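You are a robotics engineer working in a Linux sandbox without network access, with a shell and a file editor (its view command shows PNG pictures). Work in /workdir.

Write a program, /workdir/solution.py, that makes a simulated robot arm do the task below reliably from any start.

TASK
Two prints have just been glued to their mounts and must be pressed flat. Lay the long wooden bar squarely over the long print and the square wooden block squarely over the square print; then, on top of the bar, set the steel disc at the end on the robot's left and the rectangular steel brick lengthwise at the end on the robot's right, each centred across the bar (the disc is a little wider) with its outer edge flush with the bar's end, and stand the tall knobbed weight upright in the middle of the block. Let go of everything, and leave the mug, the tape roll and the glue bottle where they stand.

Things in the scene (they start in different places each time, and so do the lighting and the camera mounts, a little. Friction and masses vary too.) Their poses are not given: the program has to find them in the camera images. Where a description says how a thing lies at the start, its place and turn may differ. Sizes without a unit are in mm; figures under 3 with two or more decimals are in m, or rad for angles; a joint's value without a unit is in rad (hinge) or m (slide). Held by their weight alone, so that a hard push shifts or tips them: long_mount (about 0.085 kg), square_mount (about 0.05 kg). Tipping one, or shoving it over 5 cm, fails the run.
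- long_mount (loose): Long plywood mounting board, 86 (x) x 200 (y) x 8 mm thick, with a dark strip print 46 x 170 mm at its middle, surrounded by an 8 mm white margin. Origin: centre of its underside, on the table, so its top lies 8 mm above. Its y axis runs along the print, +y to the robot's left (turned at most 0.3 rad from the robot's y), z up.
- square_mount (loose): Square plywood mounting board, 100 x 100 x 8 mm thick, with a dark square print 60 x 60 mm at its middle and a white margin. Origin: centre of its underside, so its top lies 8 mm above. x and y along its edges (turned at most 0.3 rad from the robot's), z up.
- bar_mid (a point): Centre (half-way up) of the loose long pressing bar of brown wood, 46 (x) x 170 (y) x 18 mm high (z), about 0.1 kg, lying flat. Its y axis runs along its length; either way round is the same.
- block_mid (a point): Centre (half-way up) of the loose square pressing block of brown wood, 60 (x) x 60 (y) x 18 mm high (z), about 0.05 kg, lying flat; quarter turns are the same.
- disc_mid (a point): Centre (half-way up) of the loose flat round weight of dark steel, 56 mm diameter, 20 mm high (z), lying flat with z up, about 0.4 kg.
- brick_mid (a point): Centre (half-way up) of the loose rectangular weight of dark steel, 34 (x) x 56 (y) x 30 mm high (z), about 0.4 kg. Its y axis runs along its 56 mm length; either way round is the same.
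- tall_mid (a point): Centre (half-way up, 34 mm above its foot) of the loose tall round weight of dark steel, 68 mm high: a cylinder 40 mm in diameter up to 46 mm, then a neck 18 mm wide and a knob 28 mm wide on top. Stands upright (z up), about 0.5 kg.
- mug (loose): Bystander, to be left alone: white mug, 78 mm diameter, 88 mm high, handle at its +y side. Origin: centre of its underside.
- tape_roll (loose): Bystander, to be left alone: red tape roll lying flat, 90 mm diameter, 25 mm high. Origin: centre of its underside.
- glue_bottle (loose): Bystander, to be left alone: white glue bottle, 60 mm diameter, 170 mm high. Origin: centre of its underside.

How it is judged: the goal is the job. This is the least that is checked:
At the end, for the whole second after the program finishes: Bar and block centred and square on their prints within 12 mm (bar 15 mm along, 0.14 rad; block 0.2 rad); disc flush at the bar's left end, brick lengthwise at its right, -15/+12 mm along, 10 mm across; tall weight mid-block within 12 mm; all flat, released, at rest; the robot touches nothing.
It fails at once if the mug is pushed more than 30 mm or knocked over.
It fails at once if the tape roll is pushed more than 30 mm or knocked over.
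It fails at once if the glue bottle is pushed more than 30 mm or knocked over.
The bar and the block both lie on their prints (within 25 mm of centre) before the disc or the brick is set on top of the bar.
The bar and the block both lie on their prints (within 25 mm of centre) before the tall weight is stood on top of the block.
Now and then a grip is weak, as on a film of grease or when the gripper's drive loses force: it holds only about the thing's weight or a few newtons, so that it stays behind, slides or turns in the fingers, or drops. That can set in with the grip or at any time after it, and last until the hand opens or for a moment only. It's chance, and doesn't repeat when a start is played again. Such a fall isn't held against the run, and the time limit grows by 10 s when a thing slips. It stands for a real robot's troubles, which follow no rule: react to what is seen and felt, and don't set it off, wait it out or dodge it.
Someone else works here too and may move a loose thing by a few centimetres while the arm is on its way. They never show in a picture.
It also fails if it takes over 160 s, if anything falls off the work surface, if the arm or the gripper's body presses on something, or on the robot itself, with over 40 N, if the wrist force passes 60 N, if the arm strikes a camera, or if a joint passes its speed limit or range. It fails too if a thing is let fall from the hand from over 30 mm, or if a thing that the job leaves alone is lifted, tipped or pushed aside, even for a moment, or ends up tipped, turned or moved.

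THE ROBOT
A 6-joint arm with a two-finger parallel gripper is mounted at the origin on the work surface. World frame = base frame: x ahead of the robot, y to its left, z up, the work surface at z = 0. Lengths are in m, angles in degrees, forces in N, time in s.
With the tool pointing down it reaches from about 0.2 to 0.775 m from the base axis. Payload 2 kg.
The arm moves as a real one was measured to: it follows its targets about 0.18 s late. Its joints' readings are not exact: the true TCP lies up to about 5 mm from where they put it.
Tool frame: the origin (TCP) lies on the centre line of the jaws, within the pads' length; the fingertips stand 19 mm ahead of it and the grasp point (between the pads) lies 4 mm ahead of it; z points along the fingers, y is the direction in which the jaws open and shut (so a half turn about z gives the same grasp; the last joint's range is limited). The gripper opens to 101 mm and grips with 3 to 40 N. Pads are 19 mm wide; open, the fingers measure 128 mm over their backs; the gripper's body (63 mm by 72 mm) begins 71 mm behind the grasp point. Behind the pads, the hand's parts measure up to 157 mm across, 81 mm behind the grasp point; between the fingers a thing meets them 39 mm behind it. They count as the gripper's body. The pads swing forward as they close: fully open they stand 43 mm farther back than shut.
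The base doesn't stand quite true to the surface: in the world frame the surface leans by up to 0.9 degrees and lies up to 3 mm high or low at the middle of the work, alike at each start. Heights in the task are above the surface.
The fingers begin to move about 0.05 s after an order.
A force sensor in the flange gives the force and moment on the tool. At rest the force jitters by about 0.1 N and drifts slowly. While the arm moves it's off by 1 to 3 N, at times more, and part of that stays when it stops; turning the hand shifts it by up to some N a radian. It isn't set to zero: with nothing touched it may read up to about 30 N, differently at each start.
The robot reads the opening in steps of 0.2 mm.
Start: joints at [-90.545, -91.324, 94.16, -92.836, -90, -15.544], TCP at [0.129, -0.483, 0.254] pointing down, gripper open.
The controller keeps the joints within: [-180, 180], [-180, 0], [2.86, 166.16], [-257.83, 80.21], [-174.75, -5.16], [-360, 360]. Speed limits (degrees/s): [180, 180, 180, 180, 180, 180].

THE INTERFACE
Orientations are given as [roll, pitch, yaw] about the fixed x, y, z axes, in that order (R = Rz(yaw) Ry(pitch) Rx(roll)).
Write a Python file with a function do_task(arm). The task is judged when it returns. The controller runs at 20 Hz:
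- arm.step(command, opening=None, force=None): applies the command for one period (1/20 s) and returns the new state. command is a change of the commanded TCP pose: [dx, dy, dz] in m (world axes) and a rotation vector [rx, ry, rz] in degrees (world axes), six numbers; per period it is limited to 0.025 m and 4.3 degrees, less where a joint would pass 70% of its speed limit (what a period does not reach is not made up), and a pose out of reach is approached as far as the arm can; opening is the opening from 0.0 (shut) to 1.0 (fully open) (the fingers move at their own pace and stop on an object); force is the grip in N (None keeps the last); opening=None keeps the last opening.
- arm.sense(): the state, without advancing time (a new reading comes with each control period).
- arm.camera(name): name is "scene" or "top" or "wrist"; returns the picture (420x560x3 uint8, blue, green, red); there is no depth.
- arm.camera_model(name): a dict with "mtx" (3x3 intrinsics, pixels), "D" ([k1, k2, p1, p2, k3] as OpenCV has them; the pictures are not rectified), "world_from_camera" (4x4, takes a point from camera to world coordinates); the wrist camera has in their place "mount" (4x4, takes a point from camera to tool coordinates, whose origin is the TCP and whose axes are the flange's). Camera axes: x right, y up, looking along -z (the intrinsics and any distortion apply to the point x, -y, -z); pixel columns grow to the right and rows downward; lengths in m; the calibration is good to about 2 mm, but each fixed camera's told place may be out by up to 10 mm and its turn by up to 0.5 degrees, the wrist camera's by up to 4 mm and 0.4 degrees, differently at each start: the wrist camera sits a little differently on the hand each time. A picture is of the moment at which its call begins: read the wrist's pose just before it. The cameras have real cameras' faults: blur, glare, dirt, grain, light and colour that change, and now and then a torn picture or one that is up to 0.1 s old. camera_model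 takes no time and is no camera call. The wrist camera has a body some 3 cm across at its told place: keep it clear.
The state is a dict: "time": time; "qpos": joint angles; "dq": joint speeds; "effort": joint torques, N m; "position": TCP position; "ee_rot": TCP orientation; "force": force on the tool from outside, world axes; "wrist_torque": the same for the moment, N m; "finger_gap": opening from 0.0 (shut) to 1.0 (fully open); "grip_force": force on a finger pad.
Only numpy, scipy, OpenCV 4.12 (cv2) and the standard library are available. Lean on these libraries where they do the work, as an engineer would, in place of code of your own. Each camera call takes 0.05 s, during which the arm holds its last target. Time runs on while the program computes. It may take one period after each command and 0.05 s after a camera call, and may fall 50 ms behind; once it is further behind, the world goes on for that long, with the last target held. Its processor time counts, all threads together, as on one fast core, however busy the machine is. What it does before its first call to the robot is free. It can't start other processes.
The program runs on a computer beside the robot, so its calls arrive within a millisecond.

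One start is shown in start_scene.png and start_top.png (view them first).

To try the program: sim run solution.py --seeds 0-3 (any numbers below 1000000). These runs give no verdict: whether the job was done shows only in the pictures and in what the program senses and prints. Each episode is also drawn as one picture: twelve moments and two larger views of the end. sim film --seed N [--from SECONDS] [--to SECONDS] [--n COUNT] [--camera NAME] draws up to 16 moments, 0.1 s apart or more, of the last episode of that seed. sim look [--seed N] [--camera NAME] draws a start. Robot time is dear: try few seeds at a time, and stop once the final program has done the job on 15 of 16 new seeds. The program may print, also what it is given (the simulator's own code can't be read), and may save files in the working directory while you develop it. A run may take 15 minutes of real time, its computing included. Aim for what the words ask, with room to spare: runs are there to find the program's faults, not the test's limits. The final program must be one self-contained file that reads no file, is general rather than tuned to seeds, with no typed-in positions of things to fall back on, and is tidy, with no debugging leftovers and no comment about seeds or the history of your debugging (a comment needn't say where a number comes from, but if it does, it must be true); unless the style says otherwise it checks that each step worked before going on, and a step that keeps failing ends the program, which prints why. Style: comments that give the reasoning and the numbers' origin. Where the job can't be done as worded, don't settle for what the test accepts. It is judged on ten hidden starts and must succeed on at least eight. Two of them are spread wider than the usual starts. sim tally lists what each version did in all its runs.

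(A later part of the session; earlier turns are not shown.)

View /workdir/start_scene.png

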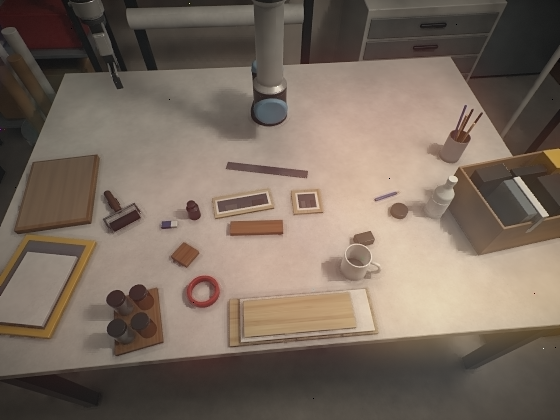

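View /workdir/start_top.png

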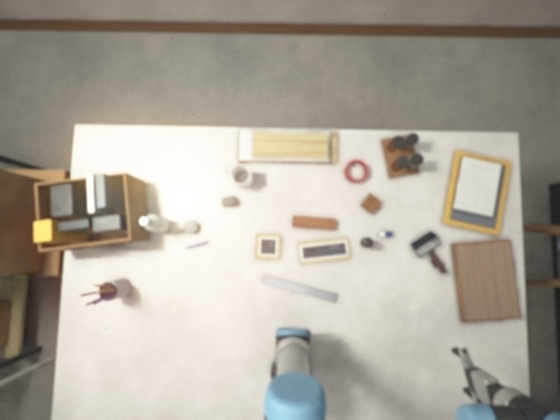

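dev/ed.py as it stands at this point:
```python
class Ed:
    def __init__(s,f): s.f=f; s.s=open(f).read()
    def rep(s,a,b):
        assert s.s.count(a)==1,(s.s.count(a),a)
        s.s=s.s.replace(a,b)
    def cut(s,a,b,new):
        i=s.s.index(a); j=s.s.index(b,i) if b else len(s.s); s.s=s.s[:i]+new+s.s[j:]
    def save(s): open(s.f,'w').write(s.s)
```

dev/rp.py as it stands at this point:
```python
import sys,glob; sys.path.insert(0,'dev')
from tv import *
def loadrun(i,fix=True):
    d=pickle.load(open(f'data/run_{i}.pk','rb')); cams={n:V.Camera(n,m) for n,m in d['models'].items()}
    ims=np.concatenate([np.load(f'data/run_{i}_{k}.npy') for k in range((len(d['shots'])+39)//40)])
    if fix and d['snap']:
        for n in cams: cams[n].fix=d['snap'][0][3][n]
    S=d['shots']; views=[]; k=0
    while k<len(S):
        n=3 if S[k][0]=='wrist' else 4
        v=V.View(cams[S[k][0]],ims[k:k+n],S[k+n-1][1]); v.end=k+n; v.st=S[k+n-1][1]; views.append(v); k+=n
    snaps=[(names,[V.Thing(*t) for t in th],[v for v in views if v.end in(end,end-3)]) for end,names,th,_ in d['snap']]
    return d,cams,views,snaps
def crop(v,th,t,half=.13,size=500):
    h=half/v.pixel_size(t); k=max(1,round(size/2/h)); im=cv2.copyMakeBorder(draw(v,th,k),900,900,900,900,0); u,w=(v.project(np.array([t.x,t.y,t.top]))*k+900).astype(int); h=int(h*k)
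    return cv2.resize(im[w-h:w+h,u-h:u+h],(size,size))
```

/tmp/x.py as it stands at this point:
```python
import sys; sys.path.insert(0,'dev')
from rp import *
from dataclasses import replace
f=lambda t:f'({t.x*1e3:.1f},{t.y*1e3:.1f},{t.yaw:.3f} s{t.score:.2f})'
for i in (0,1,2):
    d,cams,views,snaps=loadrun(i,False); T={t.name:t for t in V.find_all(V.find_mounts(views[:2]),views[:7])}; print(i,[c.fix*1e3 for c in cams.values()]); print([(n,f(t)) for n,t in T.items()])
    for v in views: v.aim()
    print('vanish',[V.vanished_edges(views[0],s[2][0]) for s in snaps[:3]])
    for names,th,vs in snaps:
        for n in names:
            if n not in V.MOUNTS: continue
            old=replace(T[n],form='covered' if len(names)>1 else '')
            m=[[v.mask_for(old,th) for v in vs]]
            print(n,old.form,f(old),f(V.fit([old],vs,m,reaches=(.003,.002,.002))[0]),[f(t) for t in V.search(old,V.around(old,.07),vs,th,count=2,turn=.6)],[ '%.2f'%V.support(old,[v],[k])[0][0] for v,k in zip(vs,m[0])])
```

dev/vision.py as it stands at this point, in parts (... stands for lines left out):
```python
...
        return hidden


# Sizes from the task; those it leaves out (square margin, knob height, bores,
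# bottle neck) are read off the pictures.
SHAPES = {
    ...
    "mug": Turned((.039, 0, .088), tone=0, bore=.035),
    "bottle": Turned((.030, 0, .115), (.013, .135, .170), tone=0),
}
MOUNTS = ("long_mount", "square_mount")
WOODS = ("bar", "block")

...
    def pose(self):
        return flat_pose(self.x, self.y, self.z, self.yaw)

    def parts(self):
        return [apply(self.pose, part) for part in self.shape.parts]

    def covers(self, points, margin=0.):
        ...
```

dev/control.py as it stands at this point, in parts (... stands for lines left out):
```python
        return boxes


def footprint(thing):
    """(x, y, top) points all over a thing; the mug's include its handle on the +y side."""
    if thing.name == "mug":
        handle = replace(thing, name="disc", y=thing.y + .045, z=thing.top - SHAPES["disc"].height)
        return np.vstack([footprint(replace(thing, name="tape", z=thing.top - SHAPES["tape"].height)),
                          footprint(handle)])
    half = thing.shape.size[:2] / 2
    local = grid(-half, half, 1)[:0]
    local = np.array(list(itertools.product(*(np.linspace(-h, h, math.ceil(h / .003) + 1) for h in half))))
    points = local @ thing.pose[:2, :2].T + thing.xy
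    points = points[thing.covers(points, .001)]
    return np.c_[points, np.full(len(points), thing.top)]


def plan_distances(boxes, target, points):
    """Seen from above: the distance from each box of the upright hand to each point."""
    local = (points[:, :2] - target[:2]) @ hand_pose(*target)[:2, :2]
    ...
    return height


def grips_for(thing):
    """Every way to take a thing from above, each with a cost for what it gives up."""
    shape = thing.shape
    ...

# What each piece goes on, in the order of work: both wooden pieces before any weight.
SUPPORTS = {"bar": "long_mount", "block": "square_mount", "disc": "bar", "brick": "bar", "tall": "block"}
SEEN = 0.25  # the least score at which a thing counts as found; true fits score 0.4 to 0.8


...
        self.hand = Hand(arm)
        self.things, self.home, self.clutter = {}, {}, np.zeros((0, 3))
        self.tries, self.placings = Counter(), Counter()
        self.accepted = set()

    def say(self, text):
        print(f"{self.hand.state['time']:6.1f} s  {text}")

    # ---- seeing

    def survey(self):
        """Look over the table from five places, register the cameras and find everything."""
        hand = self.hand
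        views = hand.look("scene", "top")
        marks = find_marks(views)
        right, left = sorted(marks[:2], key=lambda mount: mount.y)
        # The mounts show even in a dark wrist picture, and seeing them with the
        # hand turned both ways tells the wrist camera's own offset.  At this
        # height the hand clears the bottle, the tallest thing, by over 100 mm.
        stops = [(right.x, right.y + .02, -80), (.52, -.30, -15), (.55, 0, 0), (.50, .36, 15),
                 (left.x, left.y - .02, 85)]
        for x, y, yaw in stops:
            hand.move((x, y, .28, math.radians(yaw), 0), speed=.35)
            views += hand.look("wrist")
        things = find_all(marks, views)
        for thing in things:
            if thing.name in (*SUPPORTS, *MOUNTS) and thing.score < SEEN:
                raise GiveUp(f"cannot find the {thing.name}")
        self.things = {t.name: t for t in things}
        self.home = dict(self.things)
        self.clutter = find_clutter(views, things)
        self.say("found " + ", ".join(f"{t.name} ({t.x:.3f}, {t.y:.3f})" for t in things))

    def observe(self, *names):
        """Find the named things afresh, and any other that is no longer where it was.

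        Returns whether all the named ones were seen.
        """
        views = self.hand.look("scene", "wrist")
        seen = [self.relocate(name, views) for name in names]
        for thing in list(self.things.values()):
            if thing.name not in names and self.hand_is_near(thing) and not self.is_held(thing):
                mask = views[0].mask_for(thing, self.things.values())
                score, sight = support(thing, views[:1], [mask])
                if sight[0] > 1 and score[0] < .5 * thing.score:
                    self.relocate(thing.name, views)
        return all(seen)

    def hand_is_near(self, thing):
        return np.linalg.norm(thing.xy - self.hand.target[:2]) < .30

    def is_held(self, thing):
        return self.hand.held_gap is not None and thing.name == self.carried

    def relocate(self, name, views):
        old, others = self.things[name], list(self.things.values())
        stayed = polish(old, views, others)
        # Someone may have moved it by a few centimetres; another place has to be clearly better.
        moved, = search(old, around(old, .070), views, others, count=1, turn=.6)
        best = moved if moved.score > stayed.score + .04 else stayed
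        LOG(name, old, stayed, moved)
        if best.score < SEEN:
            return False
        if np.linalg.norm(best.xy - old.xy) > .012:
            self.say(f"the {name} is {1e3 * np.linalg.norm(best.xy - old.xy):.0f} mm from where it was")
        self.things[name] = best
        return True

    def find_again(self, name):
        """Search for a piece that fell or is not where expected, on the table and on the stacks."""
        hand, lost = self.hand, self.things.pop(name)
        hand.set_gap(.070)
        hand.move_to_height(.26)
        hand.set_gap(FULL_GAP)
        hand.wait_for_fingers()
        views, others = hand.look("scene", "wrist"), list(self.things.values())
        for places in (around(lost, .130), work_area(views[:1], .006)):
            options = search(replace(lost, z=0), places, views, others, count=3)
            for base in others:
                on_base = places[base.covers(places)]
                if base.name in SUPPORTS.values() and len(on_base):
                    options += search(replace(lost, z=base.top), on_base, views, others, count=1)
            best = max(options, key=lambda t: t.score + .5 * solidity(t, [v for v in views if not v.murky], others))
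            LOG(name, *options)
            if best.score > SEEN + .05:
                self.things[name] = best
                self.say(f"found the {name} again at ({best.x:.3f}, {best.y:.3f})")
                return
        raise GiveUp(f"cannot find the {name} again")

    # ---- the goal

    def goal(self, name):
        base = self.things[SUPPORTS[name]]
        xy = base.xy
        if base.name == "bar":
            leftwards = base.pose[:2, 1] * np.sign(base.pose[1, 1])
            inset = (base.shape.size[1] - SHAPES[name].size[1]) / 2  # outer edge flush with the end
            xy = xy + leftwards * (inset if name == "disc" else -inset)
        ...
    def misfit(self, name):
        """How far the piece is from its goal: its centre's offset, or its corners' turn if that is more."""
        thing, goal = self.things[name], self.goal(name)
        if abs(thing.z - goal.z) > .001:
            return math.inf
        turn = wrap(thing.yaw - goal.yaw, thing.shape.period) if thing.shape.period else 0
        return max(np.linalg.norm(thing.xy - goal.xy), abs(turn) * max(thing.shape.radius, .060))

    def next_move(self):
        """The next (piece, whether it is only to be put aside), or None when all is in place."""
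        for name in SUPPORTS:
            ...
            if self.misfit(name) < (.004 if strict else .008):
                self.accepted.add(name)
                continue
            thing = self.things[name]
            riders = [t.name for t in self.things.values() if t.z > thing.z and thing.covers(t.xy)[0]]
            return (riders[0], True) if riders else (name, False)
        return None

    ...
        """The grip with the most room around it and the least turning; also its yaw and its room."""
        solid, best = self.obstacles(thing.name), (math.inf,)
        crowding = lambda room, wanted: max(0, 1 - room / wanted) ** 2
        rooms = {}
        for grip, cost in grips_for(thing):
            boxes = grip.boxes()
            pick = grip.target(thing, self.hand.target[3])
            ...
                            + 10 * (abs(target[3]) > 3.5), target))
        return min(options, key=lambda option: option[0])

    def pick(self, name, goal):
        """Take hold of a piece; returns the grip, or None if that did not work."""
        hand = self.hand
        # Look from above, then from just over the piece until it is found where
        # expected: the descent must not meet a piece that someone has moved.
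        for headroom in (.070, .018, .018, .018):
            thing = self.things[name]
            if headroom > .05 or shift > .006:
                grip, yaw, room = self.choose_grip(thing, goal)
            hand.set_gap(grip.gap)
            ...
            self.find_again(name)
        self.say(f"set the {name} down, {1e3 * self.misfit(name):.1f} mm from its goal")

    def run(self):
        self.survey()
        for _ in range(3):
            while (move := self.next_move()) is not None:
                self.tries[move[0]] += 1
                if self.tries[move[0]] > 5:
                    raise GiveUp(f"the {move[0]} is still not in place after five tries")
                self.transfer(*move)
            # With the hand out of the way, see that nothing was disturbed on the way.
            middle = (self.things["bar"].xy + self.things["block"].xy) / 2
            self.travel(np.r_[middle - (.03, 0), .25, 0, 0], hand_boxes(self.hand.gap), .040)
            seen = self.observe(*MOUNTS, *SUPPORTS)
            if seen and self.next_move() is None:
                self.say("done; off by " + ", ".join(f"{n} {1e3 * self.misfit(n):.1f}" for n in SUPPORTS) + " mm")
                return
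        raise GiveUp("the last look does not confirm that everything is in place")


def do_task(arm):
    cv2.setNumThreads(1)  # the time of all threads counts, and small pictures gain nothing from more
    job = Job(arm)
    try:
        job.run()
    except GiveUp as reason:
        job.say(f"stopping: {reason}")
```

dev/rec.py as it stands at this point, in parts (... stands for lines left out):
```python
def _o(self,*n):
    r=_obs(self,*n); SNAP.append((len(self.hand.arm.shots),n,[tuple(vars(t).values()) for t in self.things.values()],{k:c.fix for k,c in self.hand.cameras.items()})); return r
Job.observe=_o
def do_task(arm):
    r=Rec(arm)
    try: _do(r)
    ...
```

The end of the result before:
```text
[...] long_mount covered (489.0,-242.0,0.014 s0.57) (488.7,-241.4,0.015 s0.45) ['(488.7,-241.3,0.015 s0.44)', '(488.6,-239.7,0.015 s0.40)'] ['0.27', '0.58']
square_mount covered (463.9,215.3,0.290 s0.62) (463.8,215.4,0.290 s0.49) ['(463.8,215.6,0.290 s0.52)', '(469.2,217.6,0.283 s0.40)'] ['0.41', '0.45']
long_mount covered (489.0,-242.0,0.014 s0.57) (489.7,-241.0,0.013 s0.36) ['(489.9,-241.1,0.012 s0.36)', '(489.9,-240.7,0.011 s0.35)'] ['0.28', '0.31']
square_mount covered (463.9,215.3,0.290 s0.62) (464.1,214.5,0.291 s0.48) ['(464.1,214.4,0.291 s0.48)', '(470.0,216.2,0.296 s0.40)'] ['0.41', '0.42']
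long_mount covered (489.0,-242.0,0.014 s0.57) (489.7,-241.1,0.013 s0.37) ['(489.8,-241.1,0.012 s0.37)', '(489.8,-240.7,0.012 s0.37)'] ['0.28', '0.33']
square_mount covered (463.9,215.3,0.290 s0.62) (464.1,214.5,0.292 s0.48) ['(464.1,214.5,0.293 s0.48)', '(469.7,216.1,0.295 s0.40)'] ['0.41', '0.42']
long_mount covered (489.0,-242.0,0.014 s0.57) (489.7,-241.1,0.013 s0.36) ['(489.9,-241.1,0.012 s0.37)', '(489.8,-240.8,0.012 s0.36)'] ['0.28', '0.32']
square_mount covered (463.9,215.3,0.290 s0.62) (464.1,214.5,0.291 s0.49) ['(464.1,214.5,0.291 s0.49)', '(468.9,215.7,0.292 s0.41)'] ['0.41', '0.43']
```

```bash
cd /workdir; python3 - <<'E'
import sys; sys.path.insert(0,'dev')
from ed import Ed
e=Ed('dev/vision.py')
e.rep('''# Sizes from the task;''','''class Lying:
    """A Turned shape on its side, its top end towards +y."""

    def __init__(self, upright):
        r, length = upright.radius, upright.height
        self.upright = upright
        self.lay = rigid(Rotation.from_euler("x", -90, degrees=True), (0, -length / 2, r))
        self.size = np.array([2 * r, length, 2 * r])
        self.height, self.radius, self.period = 2 * r, math.hypot(r, length / 2), 2 * math.pi
        self.parts = [apply(self.lay, part) for part in upright.parts]

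    def outline(self, eye):
        turn = self.lay[:3, :3]
        points, along, out, tone = self.upright.outline((eye - self.lay[:3, 3]) @ turn)
        return apply(self.lay, points), along @ turn.T, out @ turn.T, tone


# Sizes from the task;''')
e.rep('''MOUNTS = ("long''','''# How a dropped weight may come to lie; a quarter turn about its x axis rights each of them.
TOPPLED = {"brick": ("on its side", "on its end"), "tall": ("lying",)}
SHAPES.update({"brick on its side": Box(.056, .030, .034), "brick on its end": Box(.034, .030, .056),
               "tall lying": Lying(SHAPES["tall"])})
MOUNTS = ("long''')
e.rep('''    def parts(self):
        return [apply(self.pose''','''    @property
    def toppled(self):
        return self.form in TOPPLED.get(self.name, ())

    def parts(self):
        return [apply(self.pose''')
e.save()

e=Ed('dev/control.py')
e.cut('def footprint','def plan_distances','''def footprint(thing):
    """(x, y, top) points, at most 6 mm apart, all over a thing."""
    half = thing.shape.size[:2] / 2
    local = np.array(list(itertools.product(*(np.linspace(-h, h, math.ceil(h / .003) + 1) for h in half))))
    points = local @ thing.pose[:2, :2].T + thing.xy
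    points = points[thing.covers(points, .001)]
    if thing.name == "mug":  # its handle, on the +y side give or take the mug's turn
        points = np.vstack([points, thing.xy + grid((-.025, .035), (.025, .070), .005)])
    return np.c_[points, np.full(len(points), thing.top)]


''')
e.rep('''def grips_for(''','''class Relief:
    """The height of everything on the table, spread by 10 mm, for checking a leaning hand."""

    CELL, ORIGIN = .005, np.array([-.2, -1.])

    def __init__(self, points):
        heights = np.zeros((280, 400), np.float32)
        np.maximum.at(heights, self.cells(points), points[:, 2])
        self.heights = cv2.dilate(heights, np.ones((5, 5)))
        shares = np.array(list(itertools.product(np.linspace(0, 1, 7), repeat=3)))
        # The fingers are left out: they straddle the piece and feel their own way.
        self.samples = np.vstack([low + shares * (high - low) for low, high in hand_boxes(.070)[4:]])

    def cells(self, points):
        return tuple(np.clip(np.rint((points[:, :2] - self.ORIGIN) / self.CELL), 0, (279, 399)).astype(int).T)

    def is_bare(self, xy):
        return not self.heights[self.cells(xy + grid((-.04, -.04), (.04, .04), .01))].any()

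    def headroom(self, target):
        """The least height of the hand over what is beneath it; -inf if the arm could not hold it there."""
        pose = hand_pose(*target)
        wrist = apply(pose, np.array([0, 0, -.314]))  # where the last two joints' axes cross
        if not .27 < math.hypot(*wrist[:2]) < .74:
            return -math.inf
        points = apply(pose, self.samples)
        return (points[:, 2] - self.heights[self.cells(points)]).min()


def grips_for(''')
e.rep('''SEEN = 0.25  # the least score at which a thing counts as found; true fits score 0.4 to 0.8''',
'''SEEN = 0.25  # the least score at which a thing counts as found; true fits score 0.3 to 0.8''')
e.cut('    def survey(self)','    # ---- the goal','''    def survey(self):
        """Look over the table from five places, register the cameras and find everything."""
        hand, start = self.hand, self.hand.target
        for last_round in (False, True):
            views = hand.look("scene", "top")  # at the start the arm is out of both pictures' way
            mounts = find_mounts(views)
            right, left = sorted(mounts, key=lambda mount: mount.y)
            # The mounts show even in a dark wrist picture, and seeing them with the
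            # hand turned both ways tells the wrist camera's own offset.  At this
            # height the hand clears the bottle, the tallest thing, by over 100 mm.
            stops = [(right.x, right.y + .02, -80), (.52, -.30, -15), (.55, 0, 0), (.50, .36, 15),
                     (left.x, left.y - .02, 85)]
            for x, y, yaw in stops:
                hand.move((x, y, .28, math.radians(yaw), 0), speed=.35)
                views += hand.look("wrist")
            # The views have to show the same scene.  The smallest piece has some 50 edge pixels.
            if last_round or vanished_edges(views[0], hand.look("scene")[0]) < 25:
                break
            self.say("something moved during the survey; looking again")
            hand.move(start)
        things = find_all(mounts, views)
        for thing in things:
            if thing.name in (*SUPPORTS, *MOUNTS) and thing.score < SEEN:
                raise GiveUp(f"cannot find the {thing.name}")
        self.things = {t.name: t for t in things}
        self.home = dict(self.things)
        self.clutter = find_clutter(views, things)
        self.say("found " + ", ".join(f"{t.name} ({t.x:.3f}, {t.y:.3f})" for t in things))

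    def observe(self, *names):
        """Fit the named things afresh, and any other nearby that is no longer where it was.

        Returns those of the names that could not be seen.
        """
        views = self.hand.look("scene", "wrist")
        unseen = [name for name in names if not self.relocate(name, views)]
        for thing in list(self.things.values()):
            if thing.name not in (*names, self.carried) and np.linalg.norm(thing.xy - self.hand.target[:2]) < .30:
                score, sight = support(thing, views[:1], [views[0].mask_for(thing, self.things.values())])
                if sight[0] > 1 and score[0] < .5 * thing.score:
                    self.relocate(thing.name, views)
        return unseen

    def relocate(self, name, views):
        old, others = self.things[name], list(self.things.values())
        if name in MOUNTS:  # a hidden print's edges would only latch on to others
            old = replace(old, form="covered" if self.riders(name) else "")
        best, = fit([old], views, [[v.mask_for(old, others) for v in views]], reaches=(.004, .003, .002))
        # Someone may have moved it by a few centimetres, but another place has to match clearly better.
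        moved = max(search(old, around(old, .070), views, others, count=2, turn=.6), key=lambda t: t.score)
        LOG(name, old, best, moved)
        if moved.score > best.score + .05:
            best = moved
        distance = np.linalg.norm(best.xy - old.xy)
        # A piece on a stack that is far from its place has probably fallen off, to an unknown height.
        if best.score < SEEN or (old.z > 0 and distance > .020):
            return False
        if distance > .010:
            self.say(f"the {name} is {1e3 * distance:.0f} mm from where it was")
        self.things[name] = best
        return True

    def find_again(self, name):
        """Search for a piece that fell or is not where expected: on the table, on the stacks, or toppled."""
        hand, lost = self.hand, replace(self.things.pop(name), form="")
        hand.move_to_height(.22)
        hand.move(np.r_[hand.target[:4], 0])
        hand.set_gap(FULL_GAP)
        hand.wait_for_fingers()
        views, others = hand.look("scene", "wrist"), list(self.things.values())
        clear = [v for v in views if not v.murky]
        for places in (around(lost, .130, .006), work_area(views[:1], .006)):
            levels = [(0., places)] + [(base.top, places[base.covers(places, .020)]) for base in others
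                                       if base.name in SUPPORTS.values()]
            options = [t for z, spots in levels for form in ("", *TOPPLED.get(name, ()))
                       for t in search(replace(lost, z=z, form=form), spots, views, others, count=2)]
            # Landing the right way up is the likelier, so a toppled form has to match a little better.
            merits = [t.score + .5 * solidity(t, clear, others) - .02 * t.toppled for t in options]
            best = options[np.argmax(merits)]
            LOG(name, *[(round(m,2),t.form,round(t.x,3),round(t.y,3),t.z,round(t.score,2)) for m,t in sorted(zip(merits,options),key=lambda a:-a[0])[:5]])
            if best.score > SEEN + .05:
                self.things[name] = best
                self.say(f"found the {name} again at ({best.x:.3f}, {best.y:.3f}) {best.form}")
                return
        raise GiveUp(f"cannot find the {name} again")

''')
e.rep('''        if abs(thing.z - goal.z) > .001:''','''        if abs(thing.z - goal.z) > .001 or thing.toppled:''')
e.rep('''            thing = self.things[name]
            riders = [t.name for t in self.things.values() if t.z > thing.z and thing.covers(t.xy)[0]]
''','''            riders = self.riders(name)
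''')
e.rep('''    def next_move(self):''','''    def riders(self, name):
        base = self.things[name]
        return [t.name for t in self.things.values()
                if t.name != self.carried and t.z > base.z and base.covers(t.xy)[0]]

    def next_move(self):''')
e.rep("        self.accepted = set()\n","        self.accepted, self.carried = set(), None\n")
e.rep("        rooms = {}\n","")
e.cut('    def pick(self','    def run(self)','''    def close_in(self, name, goal):
        """Hover over a piece until it is found where expected; returns (grip, yaw, room), or None.

        The last look is from just above it, since the descent that follows must
        not meet a piece that someone has moved.
        """
        hand, plan = self.hand, None
        for headroom in (.070, .018, .018, .018):
            thing, fresh = self.things[name], plan is None
            grip, yaw, _ = plan = plan or self.choose_grip(thing, goal)
            hand.set_gap(grip.gap)
            above = grip.target(thing, yaw, thing.shape.height + headroom + tip_ahead(grip.gap) - grip.height)
            if fresh:
                self.travel(above, hand_boxes(max(grip.gap, hand.gap)), .6 * headroom)
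            else:
                hand.move(above)
            if self.observe(name):
                self.say(f"the {name} is not where it was")
                self.find_again(name)
                return None
            if np.linalg.norm(self.things[name].xy - thing.xy) > .006:
                plan = None
            elif headroom < .070:
                return plan
        return None

    def take_hold(self, name, low, width, gap, felt):
        """Go down to `low`, feeling the way for the last `felt`, and grip; returns whether that worked."""
        hand = self.hand
        above = np.r_[low[:2], hand.target[2], low[3:]]
        hand.move(above)
        hand.move_to_height(min(low[2] + felt, above[2]), .10)
        hand.settle()
        if hand.feel_down(low[2], .010, 4) and hand.target[2] > low[2] + .001:
            self.say(f"a fingertip met something beside the {name}")
            tips = np.array([(0, side * (gap / 2 + .007), tip_ahead(gap)) for side in (-1, 1)])
            self.clutter = np.vstack([self.clutter, apply(hand_pose(*hand.target), tips)])
            hand.move(above)
            return False
        hand.set_gap(0)
        hand.wait_for_fingers()
        if abs(hand.gap - width) > .0025:  # close enough to tell the brick's 34 mm from its 30
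            self.say(f"the jaws shut to {1e3 * hand.gap:.0f} mm on the {name}, not {1e3 * width:.0f}")
            self.let_go(gap)
            self.find_again(name)
            return False
        hand.held_gap, self.carried = hand.gap, name
        return True

    def let_go(self, gap):
        """Open to `gap` and rise clear of the piece; the pads overlap none by more than 45 mm."""
        self.hand.held_gap = self.carried = None
        self.hand.set_gap(gap)
        self.hand.wait_for_fingers()
        self.hand.move_to_height(self.hand.target[2] + .070)

    def set_down(self, low, sag):
        """Lower the held piece until it rests; it should at `low`, but may hang up to `sag` lower."""
        hand = self.hand
        hand.move(low + (0, 0, sag + .002, 0, 0))
        hand.settle()
        if hand.feel_down(low[2] + .0015, .010, 4):
            hand.move_to_height(hand.target[2] + .001)
            hand.settle()
        # 7 N is more than any piece weighs, so it is truly seated.  Should it miss its
        # support, it is taken on down to the table, 26 mm lower at most, and not dropped.
        hand.feel_down(low[2] - .030, .004, 7)
        LOG('contact', round(1e3*(hand.target[2] - low[2]),1))

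    def put(self, name, grip, aside, sag):
        """Carry the held piece to its goal, look at the support again, and set it down."""
        shape, base = SHAPES[name], SUPPORTS[name]
        half = np.abs(flat_pose(0, 0, 0, grip.turn if shape.period else 0)[:2, :2]) @ shape.size[:2] / 2
        boxes = np.vstack([hand_boxes(grip.width), [[(*-half, 0), (*half, grip.height + sag)]]])
        goal = self.goal(name, aside)
        for _ in range(3):
            _, low = self.choose_release(grip, goal, self.hand.target[3], self.obstacles(name))
            # Carried low and at a moderate pace, a piece that slips falls only a little way.
            self.travel(low + (0, 0, sag + .010, 0, 0), boxes, .008, but=name, speed=.20)
            self.things[name] = replace(goal, z=goal.z + sag + .010)
            if not aside and self.observe(base):
                self.say(f"the {base} cannot be made out past the hand; relying on the last look")
            before, goal = goal, self.goal(name, aside)
            if np.linalg.norm(goal.xy - before.xy) < .006:
                break
        self.set_down(np.r_[goal.xy, low[2], low[3] + wrap(goal.yaw - before.yaw, math.pi / 2), 0], sag)
        self.things[name] = goal

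    def after_slip(self, name):
        """Returns True if the piece is still between the fingers; otherwise finds where it fell."""
        hand = self.hand
        x, y = tool_pose(hand.state)[:2, 3]
        hand.wait_for_fingers()
        if hand.gap > .008:
            self.say(f"the {name} has shifted in the fingers")
            hand.held_gap = hand.gap
            return True
        self.say(f"the {name} slipped out of the fingers")
        self.things[name], self.carried = replace(self.things[name], x=x, y=y), None
        self.find_again(name)
        return False

    def transfer(self, name, aside):
        plan = self.close_in(name, self.goal(name, aside))
        if plan is None:
            return
        (grip, yaw, room), thing = plan, self.things[name]
        LOG('grip', grip, yaw, room)
        # The descent is felt from where a fingertip could meet unseen clutter, 15 mm high; from
        # the piece's top if the way is tight or the piece may be lying askew after a fall.
        careful = room < .004 or self.tries[name] > 1
        felt = (thing.top + .006 if careful else .015) + tip_ahead(grip.gap) - thing.z - grip.height
        if not self.take_hold(name, grip.target(thing, yaw), grip.width, grip.gap, max(felt, 0)):
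            return
        # A piece can slide down unnoticed as far as the pads overlap it (the tall weight's
        # shoulder is 46 mm up); once the gap has changed, by its whole height.
        sag = min(thing.shape.height, .046) - grip.height + tip_ahead(grip.width)
        while True:
            try:
                self.put(name, grip, aside, sag)
                break
            except Slipped:
                if not self.after_slip(name):
                    return
                sag = thing.shape.height
        self.let_go(grip.gap)
        self.placings[name] += not aside
        if name in self.observe(name, SUPPORTS[name]):
            self.find_again(name)
        self.say(f"set the {name} " + ("aside" if aside else f"down, {1e3 * self.misfit(name):.1f} mm from its goal"))

    def plan_righting(self, thing):
        """Hand targets that take a toppled piece leaning 45 degrees one way and set it down leaning the other."""
        relief = Relief(np.vstack([self.obstacles(thing.name), self.clutter]))

        def leaning(xy, centre_height, yaw, pitch):
            # The TCP stays 8 mm short of the piece's centre, for the palm's and the fingertips' sake.
            return np.r_[apply(hand_pose(*xy, centre_height, yaw, pitch), np.array([0, 0, -.008])), yaw, pitch]

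        # At first the hand leans towards the end that is to be on top, its camera below or above.
        headings = thing.yaw + math.pi / 2 + np.arange(0, 2 * math.pi - .1, thing.shape.period)
        takes = [leaning(thing.xy, thing.z + thing.shape.size[2] / 2, wrap(heading + turn), pitch)
                 for heading in headings for turn, pitch in ((0, math.pi / 4), (math.pi, -math.pi / 4))]
        take = max(takes, key=relief.headroom)
        if relief.headroom(take) > .003:
            for xy in sorted(around(thing, .20, .04), key=lambda xy: np.linalg.norm(xy - thing.xy)):
                for turn in np.radians([0, 45, -45, 90, -90]) if relief.is_bare(xy) else ():
                    leave = leaning(xy, thing.shape.size[1] / 2, take[3] + turn, -take[4])
                    way = min(relief.headroom(target) for target in np.linspace(take, leave, 12))
                    if relief.headroom(leave) > .010 and way > -.040:
                        return take, leave
        raise GiveUp(f"the {thing.name} has toppled where there is no room to right it")

    def right_up(self, name):
        hand = self.hand
        if self.close_in(name, self.home[name]) is None:
            return
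        thing = self.things[name]
        take, leave = self.plan_righting(thing)
        width, lift = thing.shape.size[0], np.array([0, 0, .070, 0, 0])
        hand.set_gap(width + .018)
        hand.move_to_height(.20)
        hand.move(np.r_[take[:2], .20, take[3:]])
        if not self.take_hold(name, take, width, width + .018, felt=.035):
            hand.move_to_height(.20)
            hand.move(np.r_[hand.target[:4], 0])
            return
        try:
            hand.move(take + lift)
            hand.move(leave + lift, speed=.15)
            self.set_down(leave, sag=.015)
        except Slipped:
            if not self.after_slip(name):
                return
            hand.held_gap = None
            hand.feel_down(0, .010, 4)
        self.let_go(width + .018)
        self.things[name] = replace(thing, x=hand.target[0], y=hand.target[1])
        self.find_again(name)

''')
e.cut('    def run(self)','def do_task','''    def run(self):
        self.survey()
        for yaw in (0, .8, -.8):
            while (move := self.next_move()) is not None:
                name, aside = move
                self.tries[name] += 1
                if self.tries[name] > 6:
                    raise GiveUp(f"the {name} is still not in place after six tries")
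                if self.things[name].toppled:
                    self.right_up(name)
                else:
                    self.transfer(name, aside)
            # With the hand out of the way, see that nothing was disturbed since it was placed.
            middle = (self.things["bar"].xy + self.things["block"].xy) / 2
            self.travel(np.r_[middle, .25, yaw, 0], hand_boxes(self.hand.gap), .040)
            unseen = self.observe(*MOUNTS, *SUPPORTS)
            if not unseen and self.next_move() is None:
                self.say("done; off by " + ", ".join(f"{n} {1e3 * self.misfit(n):.1f}" for n in SUPPORTS) + " mm")
                return
            if yaw:  # not seen from a second side either
                for name in set(unseen) & set(SUPPORTS):
                    self.find_again(name)
        raise GiveUp("the last look does not confirm that everything is in place")


''')
e.rep('''    def goal(self, name):
        base =''','''    def goal(self, name, aside=False):
        """Where a piece belongs on its support; or, to get it out of the way, where it was found."""
        if aside:
            return self.home[name]
        base =''')
e.save()
E
cat dev/vision.py dev/control.py dev/rec.py > dev/try.py; for s in 1 22; do sim run dev/try.py --seeds $s > /tmp/o$s; cat /tmp/o$s | cut -c1-200; done
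```

```text
seed 1: ran (89.1 s, 3.65 s of it while the program computed)
  peaks (forces smoothed over 0.04 s; joint_speed as a share of its limit): {'wrist_N': 11.48, 'joint_speed': 0.63}
  printed:
      11.0 s  found long_mount (0.392, -0.203), square_mount (0.422, 0.049), bar (0.566, -0.062), tape (0.761, -0.251), mug (0.737, 0.239), bottle (0.526, 0.511), block (0.531, 0.393), disc (0.518, 0.
             bar (565.9,-62.0,0,-0.074 s0.44) (565.3,-61.8,0,-0.078 s0.42) (565.2,-61.8,0,-0.080 s0.43)
             bar (565.3,-61.8,0,-0.078 s0.42) (565.1,-61.8,0,-0.080 s0.42) (565.0,-61.8,0,-0.081 s0.42)
             grip Grip(turn=1.5707963267948966, width=np.float64(0.046), gap=np.float64(0.064), height=0.015203510351035105) 1.496373959944739 0.03
             long_mount (392.1,-203.3,0,0.272 s0.50) (391.6,-203.2,0,0.277 s0.42) (391.6,-203.2,0,0.277 s0.42)
             contact 0.5
             bar (391.6,-203.2,8,0.277 s0.00) (391.1,-202.5,8,0.280 s0.42) (391.1,-202.5,8,0.280 s0.42)
             long_mount (391.6,-203.2,0,0.277 s0.42) (391.5,-203.2,0,0.275 s0.48) (391.6,-203.2,0,0.275 s0.47)
      25.5 s  set the bar down, 0.8 mm from its goal
             block (530.7,393.1,0,-0.514 s0.43) (530.8,393.0,0,-0.514 s0.44) (530.8,392.9,0,-0.514 s0.43)
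             block (530.8,393.0,0,-0.514 s0.44) (531.0,392.7,0,-0.514 s0.44) (531.0,392.7,0,-0.514 s0.44)
             grip Grip(turn=3.141592653589793, width=np.float64(0.06), gap=np.float64(0.078), height=0.010790947666195193) 2.6277880378075835 0.028541829313002358
             square_mount (421.6,49.0,0,-0.057 s0.61) (421.5,48.9,0,-0.046 s0.51) (421.5,48.9,0,-0.045 s0.51)
             contact 0.3
             block (421.5,48.9,8,-0.046 s0.00) (420.9,48.6,8,-0.044 s0.39) (420.9,48.6,8,-0.044 s0.39)
             square_mount (421.5,48.9,0,-0.046 s0.51) (421.6,48.6,0,-0.050 s0.50) (421.6,48.5,0,-0.051 s0.50)
      39.5 s  set the block down, 0.7 mm from its goal
             disc (517.5,286.0,0,0.000 s0.51) (517.3,285.6,0,0.000 s0.46) (517.3,285.6,0,0.000 s0.46)
             disc (517.3,285.6,0,0.000 s0.46) (517.6,285.8,0,0.000 s0.52) (517.6,285.9,0,0.000 s0.51)
             grip Grip(turn=3.141592653589793, width=np.float64(0.056), gap=np.float64(0.074), height=0.012063932107496464) 3.141592653589793 0.03
             bar (391.1,-202.5,8,0.280 s0.42) (390.9,-202.2,8,0.278 s0.40) (390.9,-202.1,8,0.278 s0.40)
             contact 0.7
             disc (375.3,-147.4,26,0.278 s0.00) (377.8,-146.6,26,0.278 s0.40) (378.1,-146.5,26,0.278 s0.41)
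             bar (390.9,-202.2,8,0.278 s0.40) (391.0,-202.2,8,0.274 s0.40) (391.0,-202.2,8,0.275 s0.40)
      53.2 s  set the disc down, 2.3 mm from its goal
             brick (511.7,-314.7,0,-1.071 s0.51) (511.9,-314.6,0,-1.066 s0.59) (511.8,-314.6,0,-1.066 s0.60)
             brick (511.9,-314.6,0,-1.066 s0.59) (511.2,-315.0,0,-1.049 s0.52) (511.2,-315.0,0,-1.049 s0.52)
             grip Grip(turn=1.5707963267948966, width=np.float64(0.034), gap=np.float64(0.052000000000000005), height=0.01781386138613861) 0.49949035582919166 0.02411484830248406
             bar (391.0,-202.2,8,0.274 s0.40) (391.0,-202.1,8,0.274 s0.37) (391.0,-202.1,8,0.274 s0.37)
             contact 0.4
             brick (406.4,-257.0,26,0.274 s0.00) (406.8,-256.4,26,0.239 s0.34) (409.3,-255.8,26,0.231 s0.37)
             bar (391.0,-202.1,8,0.274 s0.37) (391.1,-202.6,8,0.276 s0.35) (391.2,-202.6,8,0.276 s0.35)
      69.5 s  set the brick down, 2.2 mm from its goal
             tall (433.8,-357.9,0,0.000 s0.47) (433.5,-358.1,0,0.000 s0.49) (433.5,-358.2,0,0.000 s0.49)
             tall (433.5,-358.1,0,0.000 s0.49) (432.7,-358.5,0,0.000 s0.51) (432.5,-358.6,0,0.000 s0.52)
             grip Grip(turn=1.832595714594046, width=np.float64(0.04), gap=np.float64(0.057999999999999996), height=0.036000000000000004) 1.8325957145940461 0.03
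             block (420.9,48.6,8,-0.044 s0.39) (420.5,49.0,8,-0.048 s0.37) (420.7,49.1,8,-0.049 s0.38)
             contact 0.5
             tall (420.5,49.0,26,-0.048 s0.00) (420.0,48.7,26,-0.048 s0.36) (420.1,48.7,26,-0.048 s0.36)
             block (420.5,49.0,8,-0.048 s0.37) (420.5,48.8,8,-0.043 s0.33) (420.5,48.7,8,-0.043 s0.33)
      83.8 s  set the tall down, 0.5 mm from its goal
             long_mount (391.5,-203.2,0,0.275 s0.48) (392.0,-202.9,0,0.271 s0.47) (392.1,-202.8,0,0.270 s0.47)
             square_mount (421.6,48.6,0,-0.050 s0.50) (422.0,48.8,0,-0.051 s0.48) (422.0,48.8,0,-0.050 s0.48)
             bar (391.1,-202.6,8,0.276 s0.35) (391.4,-202.5,8,0.278 s0.35) (391.4,-202.5,8,0.278 s0.35)
             block (420.5,48.8,8,-0.043 s0.33) (420.5,48.6,8,-0.044 s0.30) (420.4,48.6,8,-0.044 s0.30)
             disc (377.8,-146.6,26,0.278 s0.40) (377.6,-146.7,26,0.278 s0.41) (377.6,-146.6,26,0.278 s0.41)
             brick (406.8,-256.4,26,0.239 s0.34) (409.1,-256.3,26,0.239 s0.48) (409.2,-256.3,26,0.238 s0.48)
             tall (420.0,48.7,26,-0.048 s0.36) (420.1,48.6,26,-0.048 s0.39) (420.1,48.6,26,-0.048 s0.39)
      87.5 s  done; off by bar 0.7, block 1.5, disc 2.0, brick 2.3, tall 0.4 mm
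    saved run 3
seed 1 drawn, picture: /workdir/pics/film_18_1.png
1 run
seed 22: ran (89.06 s, 2.91 s of it while the program computed)
  peaks (forces smoothed over 0.04 s; joint_speed as a share of its limit): {'wrist_N': 14.41, 'joint_speed': 0.58}
  printed:
      11.6 s  found long_mount (0.457, -0.085), square_mount (0.572, 0.083), bar (0.696, 0.035), tape (0.760, -0.266), mug (0.743, 0.226), bottle (0.536, 0.469), block (0.408, -0.437), disc (0.554, -0
             bar (696.5,35.2,0,-0.012 s0.45) (696.1,35.3,0,-0.012 s0.49) (696.1,35.3,0,-0.013 s0.49)
             bar (696.1,35.3,0,-0.012 s0.49) (696.0,35.3,0,-0.013 s0.48) (696.0,35.3,0,-0.013 s0.48)
             grip Grip(turn=1.5707963267948966, width=np.float64(0.046), gap=np.float64(0.064), height=0.015203510351035105) 1.558437342163308 0.020159957103339954
             long_mount (456.9,-84.9,0,0.091 s0.59) (457.1,-85.9,0,0.090 s0.44) (457.1,-85.9,0,0.090 s0.44)
             contact 0.4
             bar (457.1,-85.9,8,0.090 s0.00) (456.3,-84.4,8,0.090 s0.47) (456.1,-84.1,8,0.089 s0.49)
             long_mount (457.1,-85.9,0,0.090 s0.44) (457.4,-85.7,0,0.093 s0.42) (457.4,-85.7,0,0.093 s0.42)
      25.8 s  set the bar down, 1.7 mm from its goal
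             block (407.9,-437.2,0,-0.065 s0.42) (407.6,-438.1,0,-0.073 s0.42) (407.5,-438.3,0,-0.077 s0.43)
             block (407.6,-438.1,0,-0.073 s0.42) (407.9,-438.7,0,-0.084 s0.35) (409.6,-438.9,0,-0.110 s0.39)
             grip Grip(turn=1.5707963267948966, width=np.float64(0.06), gap=np.float64(0.078), height=0.010790947666195193) 1.5058825604124095 0.03
             square_mount (571.9,82.5,0,0.202 s0.61) (572.4,81.8,0,0.204 s0.52) (572.5,81.7,0,0.203 s0.52)
             contact 0.4
             block (572.4,81.8,8,0.204 s0.00) (572.4,80.5,8,0.179 s0.44) (572.4,80.2,8,0.171 s0.42)
             square_mount (572.4,81.8,0,0.204 s0.52) (572.5,81.8,0,0.204 s0.48) (572.5,81.7,0,0.204 s0.48)
      40.0 s  set the block down, 1.5 mm from its goal
             disc (553.7,-312.1,0,0.000 s0.63) (552.5,-312.6,0,0.000 s0.60) (552.2,-312.6,0,0.000 s0.60)
             disc (552.5,-312.6,0,0.000 s0.60) (552.3,-312.4,0,0.000 s0.60) (552.3,-312.4,0,0.000 s0.60)
             grip Grip(turn=1.832595714594046, width=np.float64(0.056), gap=np.float64(0.074), height=0.012063932107496464) 1.8325957145940457 0.03
             bar (456.3,-84.4,8,0.090 s0.47) (455.9,-83.3,8,0.099 s0.49) (455.9,-83.0,8,0.100 s0.48)
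             contact 4.4
             disc (450.2,-26.5,26,0.099 s0.00) (450.2,-26.4,26,0.099 s0.43) (450.0,-26.5,26,0.099 s0.43)
             bar (455.9,-83.3,8,0.099 s0.49) (456.1,-83.3,8,0.097 s0.48) (456.1,-83.3,8,0.098 s0.49)
      53.4 s  set the disc down, 0.4 mm from its goal
             brick (551.5,389.1,0,-1.416 s0.49) (551.1,389.4,0,-1.396 s0.50) (550.6,389.8,0,-1.375 s0.53)
             brick (551.1,389.4,0,-1.396 s0.50) (551.2,390.7,0,-1.362 s0.47) (551.2,390.7,0,-1.324 s0.49)
             grip Grip(turn=0.0, width=np.float64(0.056), gap=np.float64(0.074), height=0.012063932107496464) -1.4158450383597927 0.013162580105957424
             bar (456.1,-83.3,8,0.097 s0.48) (455.7,-83.5,8,0.091 s0.47) (455.6,-83.5,8,0.091 s0.47)
             contact 0.3
             brick (460.8,-140.3,26,0.091 s0.00) (462.3,-138.4,26,0.063 s0.53) (462.3,-138.3,26,0.060 s0.53)
             bar (455.7,-83.5,8,0.091 s0.47) (455.8,-84.2,8,0.092 s0.47) (455.9,-84.2,8,0.092 s0.47)
      71.6 s  set the brick down, 2.8 mm from its goal
             tall (409.3,269.8,0,0.000 s0.48) (409.1,269.9,0,0.000 s0.47) (409.1,269.9,0,0.000 s0.47)
             tall (409.1,269.9,0,0.000 s0.47) (409.0,269.9,0,0.000 s0.49) (409.0,269.9,0,0.000 s0.49)
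             grip Grip(turn=0.0, width=np.float64(0.04), gap=np.float64(0.057999999999999996), height=0.036000000000000004) 1.1102230246251565e-16 0.03
             block (572.4,80.5,8,0.179 s0.44) (571.8,79.7,8,0.172 s0.45) (571.8,79.6,8,0.169 s0.45)
             contact 0.6
             tall (571.8,79.7,26,0.172 s0.00) (571.6,80.5,26,0.172 s0.41) (571.6,80.5,26,0.172 s0.41)
             block (571.8,79.7,8,0.172 s0.45) (571.8,79.8,8,0.162 s0.42) (571.8,79.8,8,0.159 s0.42)
      85.3 s  set the tall down, 0.8 mm from its goal
             long_mount (457.4,-85.7,0,0.093 s0.42) (457.4,-84.9,0,0.091 s0.45) (457.4,-84.9,0,0.091 s0.45)
             square_mount (572.5,81.8,0,0.204 s0.48) (572.3,82.2,0,0.204 s0.48) (572.3,82.2,0,0.204 s0.48)
             bar (455.8,-84.2,8,0.092 s0.47) (455.7,-84.4,8,0.092 s0.45) (455.7,-84.2,8,0.093 s0.45)
             block (571.8,79.8,8,0.162 s0.42) (571.9,79.7,8,0.158 s0.41) (572.0,79.1,8,0.161 s0.41)
             disc (450.2,-26.4,26,0.099 s0.43) (451.4,-26.8,26,0.099 s0.47) (451.2,-27.0,26,0.099 s0.47)
             brick (462.3,-138.4,26,0.063 s0.53) (462.4,-138.3,26,0.060 s0.52) (462.4,-138.3,26,0.059 s0.52)
             tall (571.6,80.5,26,0.172 s0.41) (571.5,80.5,26,0.172 s0.42) (571.5,80.5,26,0.172 s0.42)
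      87.5 s  done; off by bar 1.8, block 2.8, disc 1.2, brick 3.1, tall 0.8 mm
    saved run 4
seed 22 drawn, picture: /workdir/pics/film_19_22.png
1 run
```

View /workdir/pics/film_19_22.png

```bash
cd /workdir; cat > /tmp/x.py <<'E'
import sys; sys.path.insert(0,'dev')
from rp import *
from dataclasses import replace
S={"bar": "long_mount", "block": "square_mount", "disc": "bar", "brick": "bar", "tall": "block"}
# false-positive level: score of each piece at its goal while it is not there
for i in (2,3,4):
    d,cams,views,snaps=loadrun(i); out={}
    fin={t.name:t for t in snaps[-1][1]}
    for names,th,vs in snaps:
        T={t.name:t for t in th}
        for n in S:
            if T[n].z==0 and (S[n] in V.MOUNTS or T[S[n]].z==.008) and len(V.facing(vs,fin[n]))==2:
                o=[t for t in th if t.name!=n]
                out.setdefault(n,[]).append(round(float(V.search(fin[n],V.around(fin[n],.02),vs,o,count=2,turn=.6)[0].score),2))
    print(i,out)
d,cams,views,snaps=loadrun(4)
r=[]
for names,th,vs in [s for s in snaps if 'brick' in s[0]][1:3]+[s for s in snaps if 'block' in s[0]][1:3]:
    t=[t for t in th if t.name==names[0]][0]; r.append(np.vstack([crop(v,th,t,.08) for v in vs]))
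cv2.imwrite('a.png',np.hstack(r))
E
python3 /tmp/x.py
```

View /workdir/a.png

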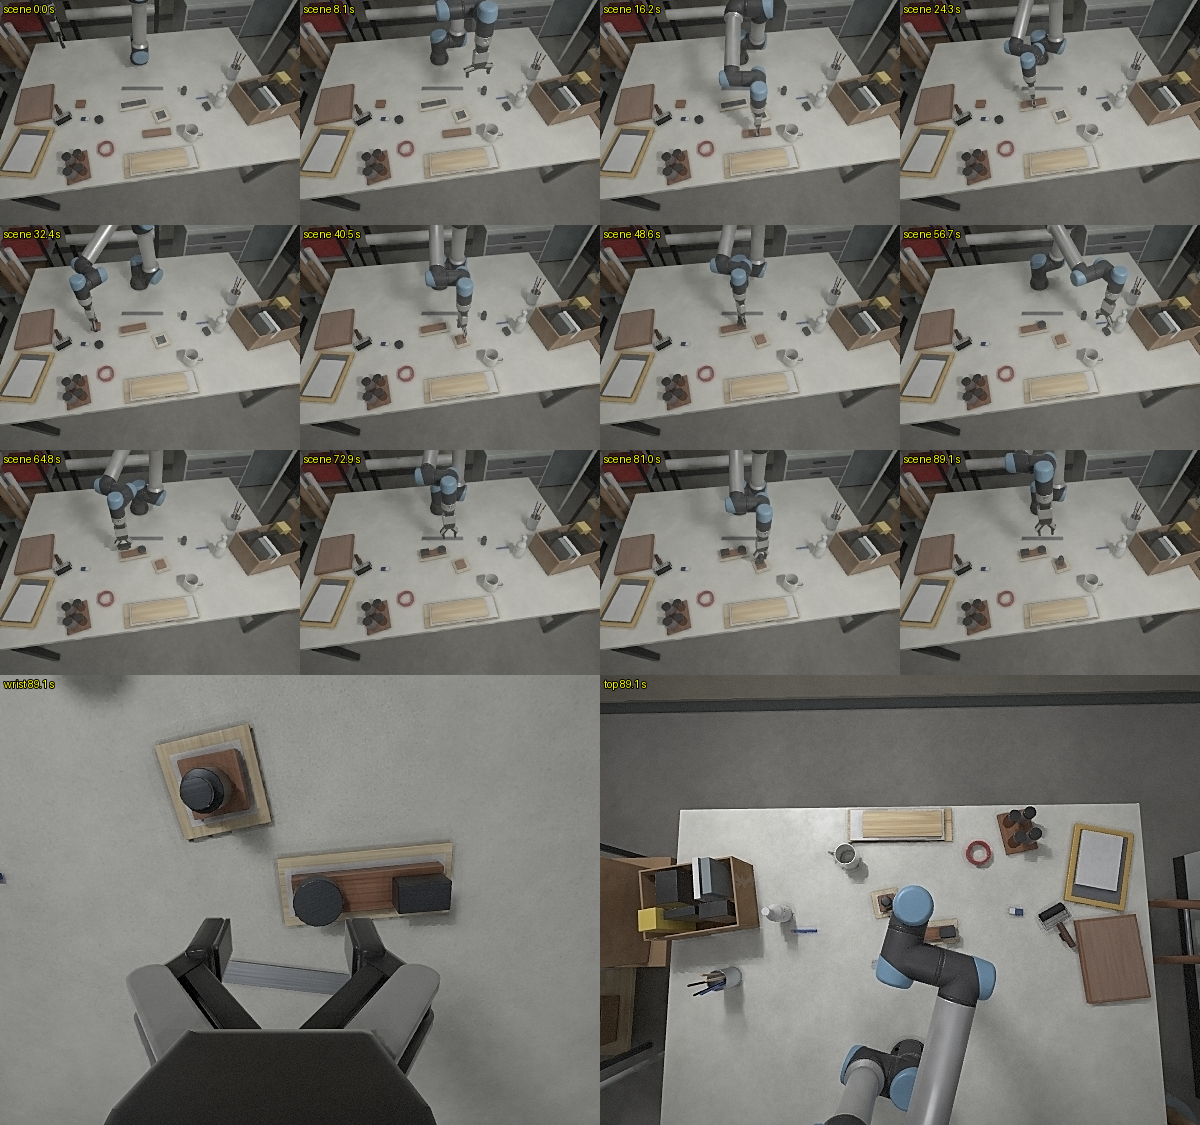

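```text
2 {'disc': [0.26, 0.25, 0.24, 0.26], 'brick': [0.29, 0.29, 0.43, 0.27, 0.24, 0.25, 0.25, 0.22], 'block': [0.25, 0.25], 'tall': [0.1, 0.25]}
3 {'bar': [0.21, 0.22], 'block': [0.23], 'disc': [0.27], 'brick': [0.4, 0.42, 0.38, 0.3, 0.34], 'tall': [0.08, 0.06]}
4 {'bar': [0.27], 'block': [0.11, 0.17], 'disc': [0.28, 0.29, 0.32], 'brick': [0.36, 0.41, 0.4, 0.39], 'tall': [0.2, 0.17, 0.17]}
```

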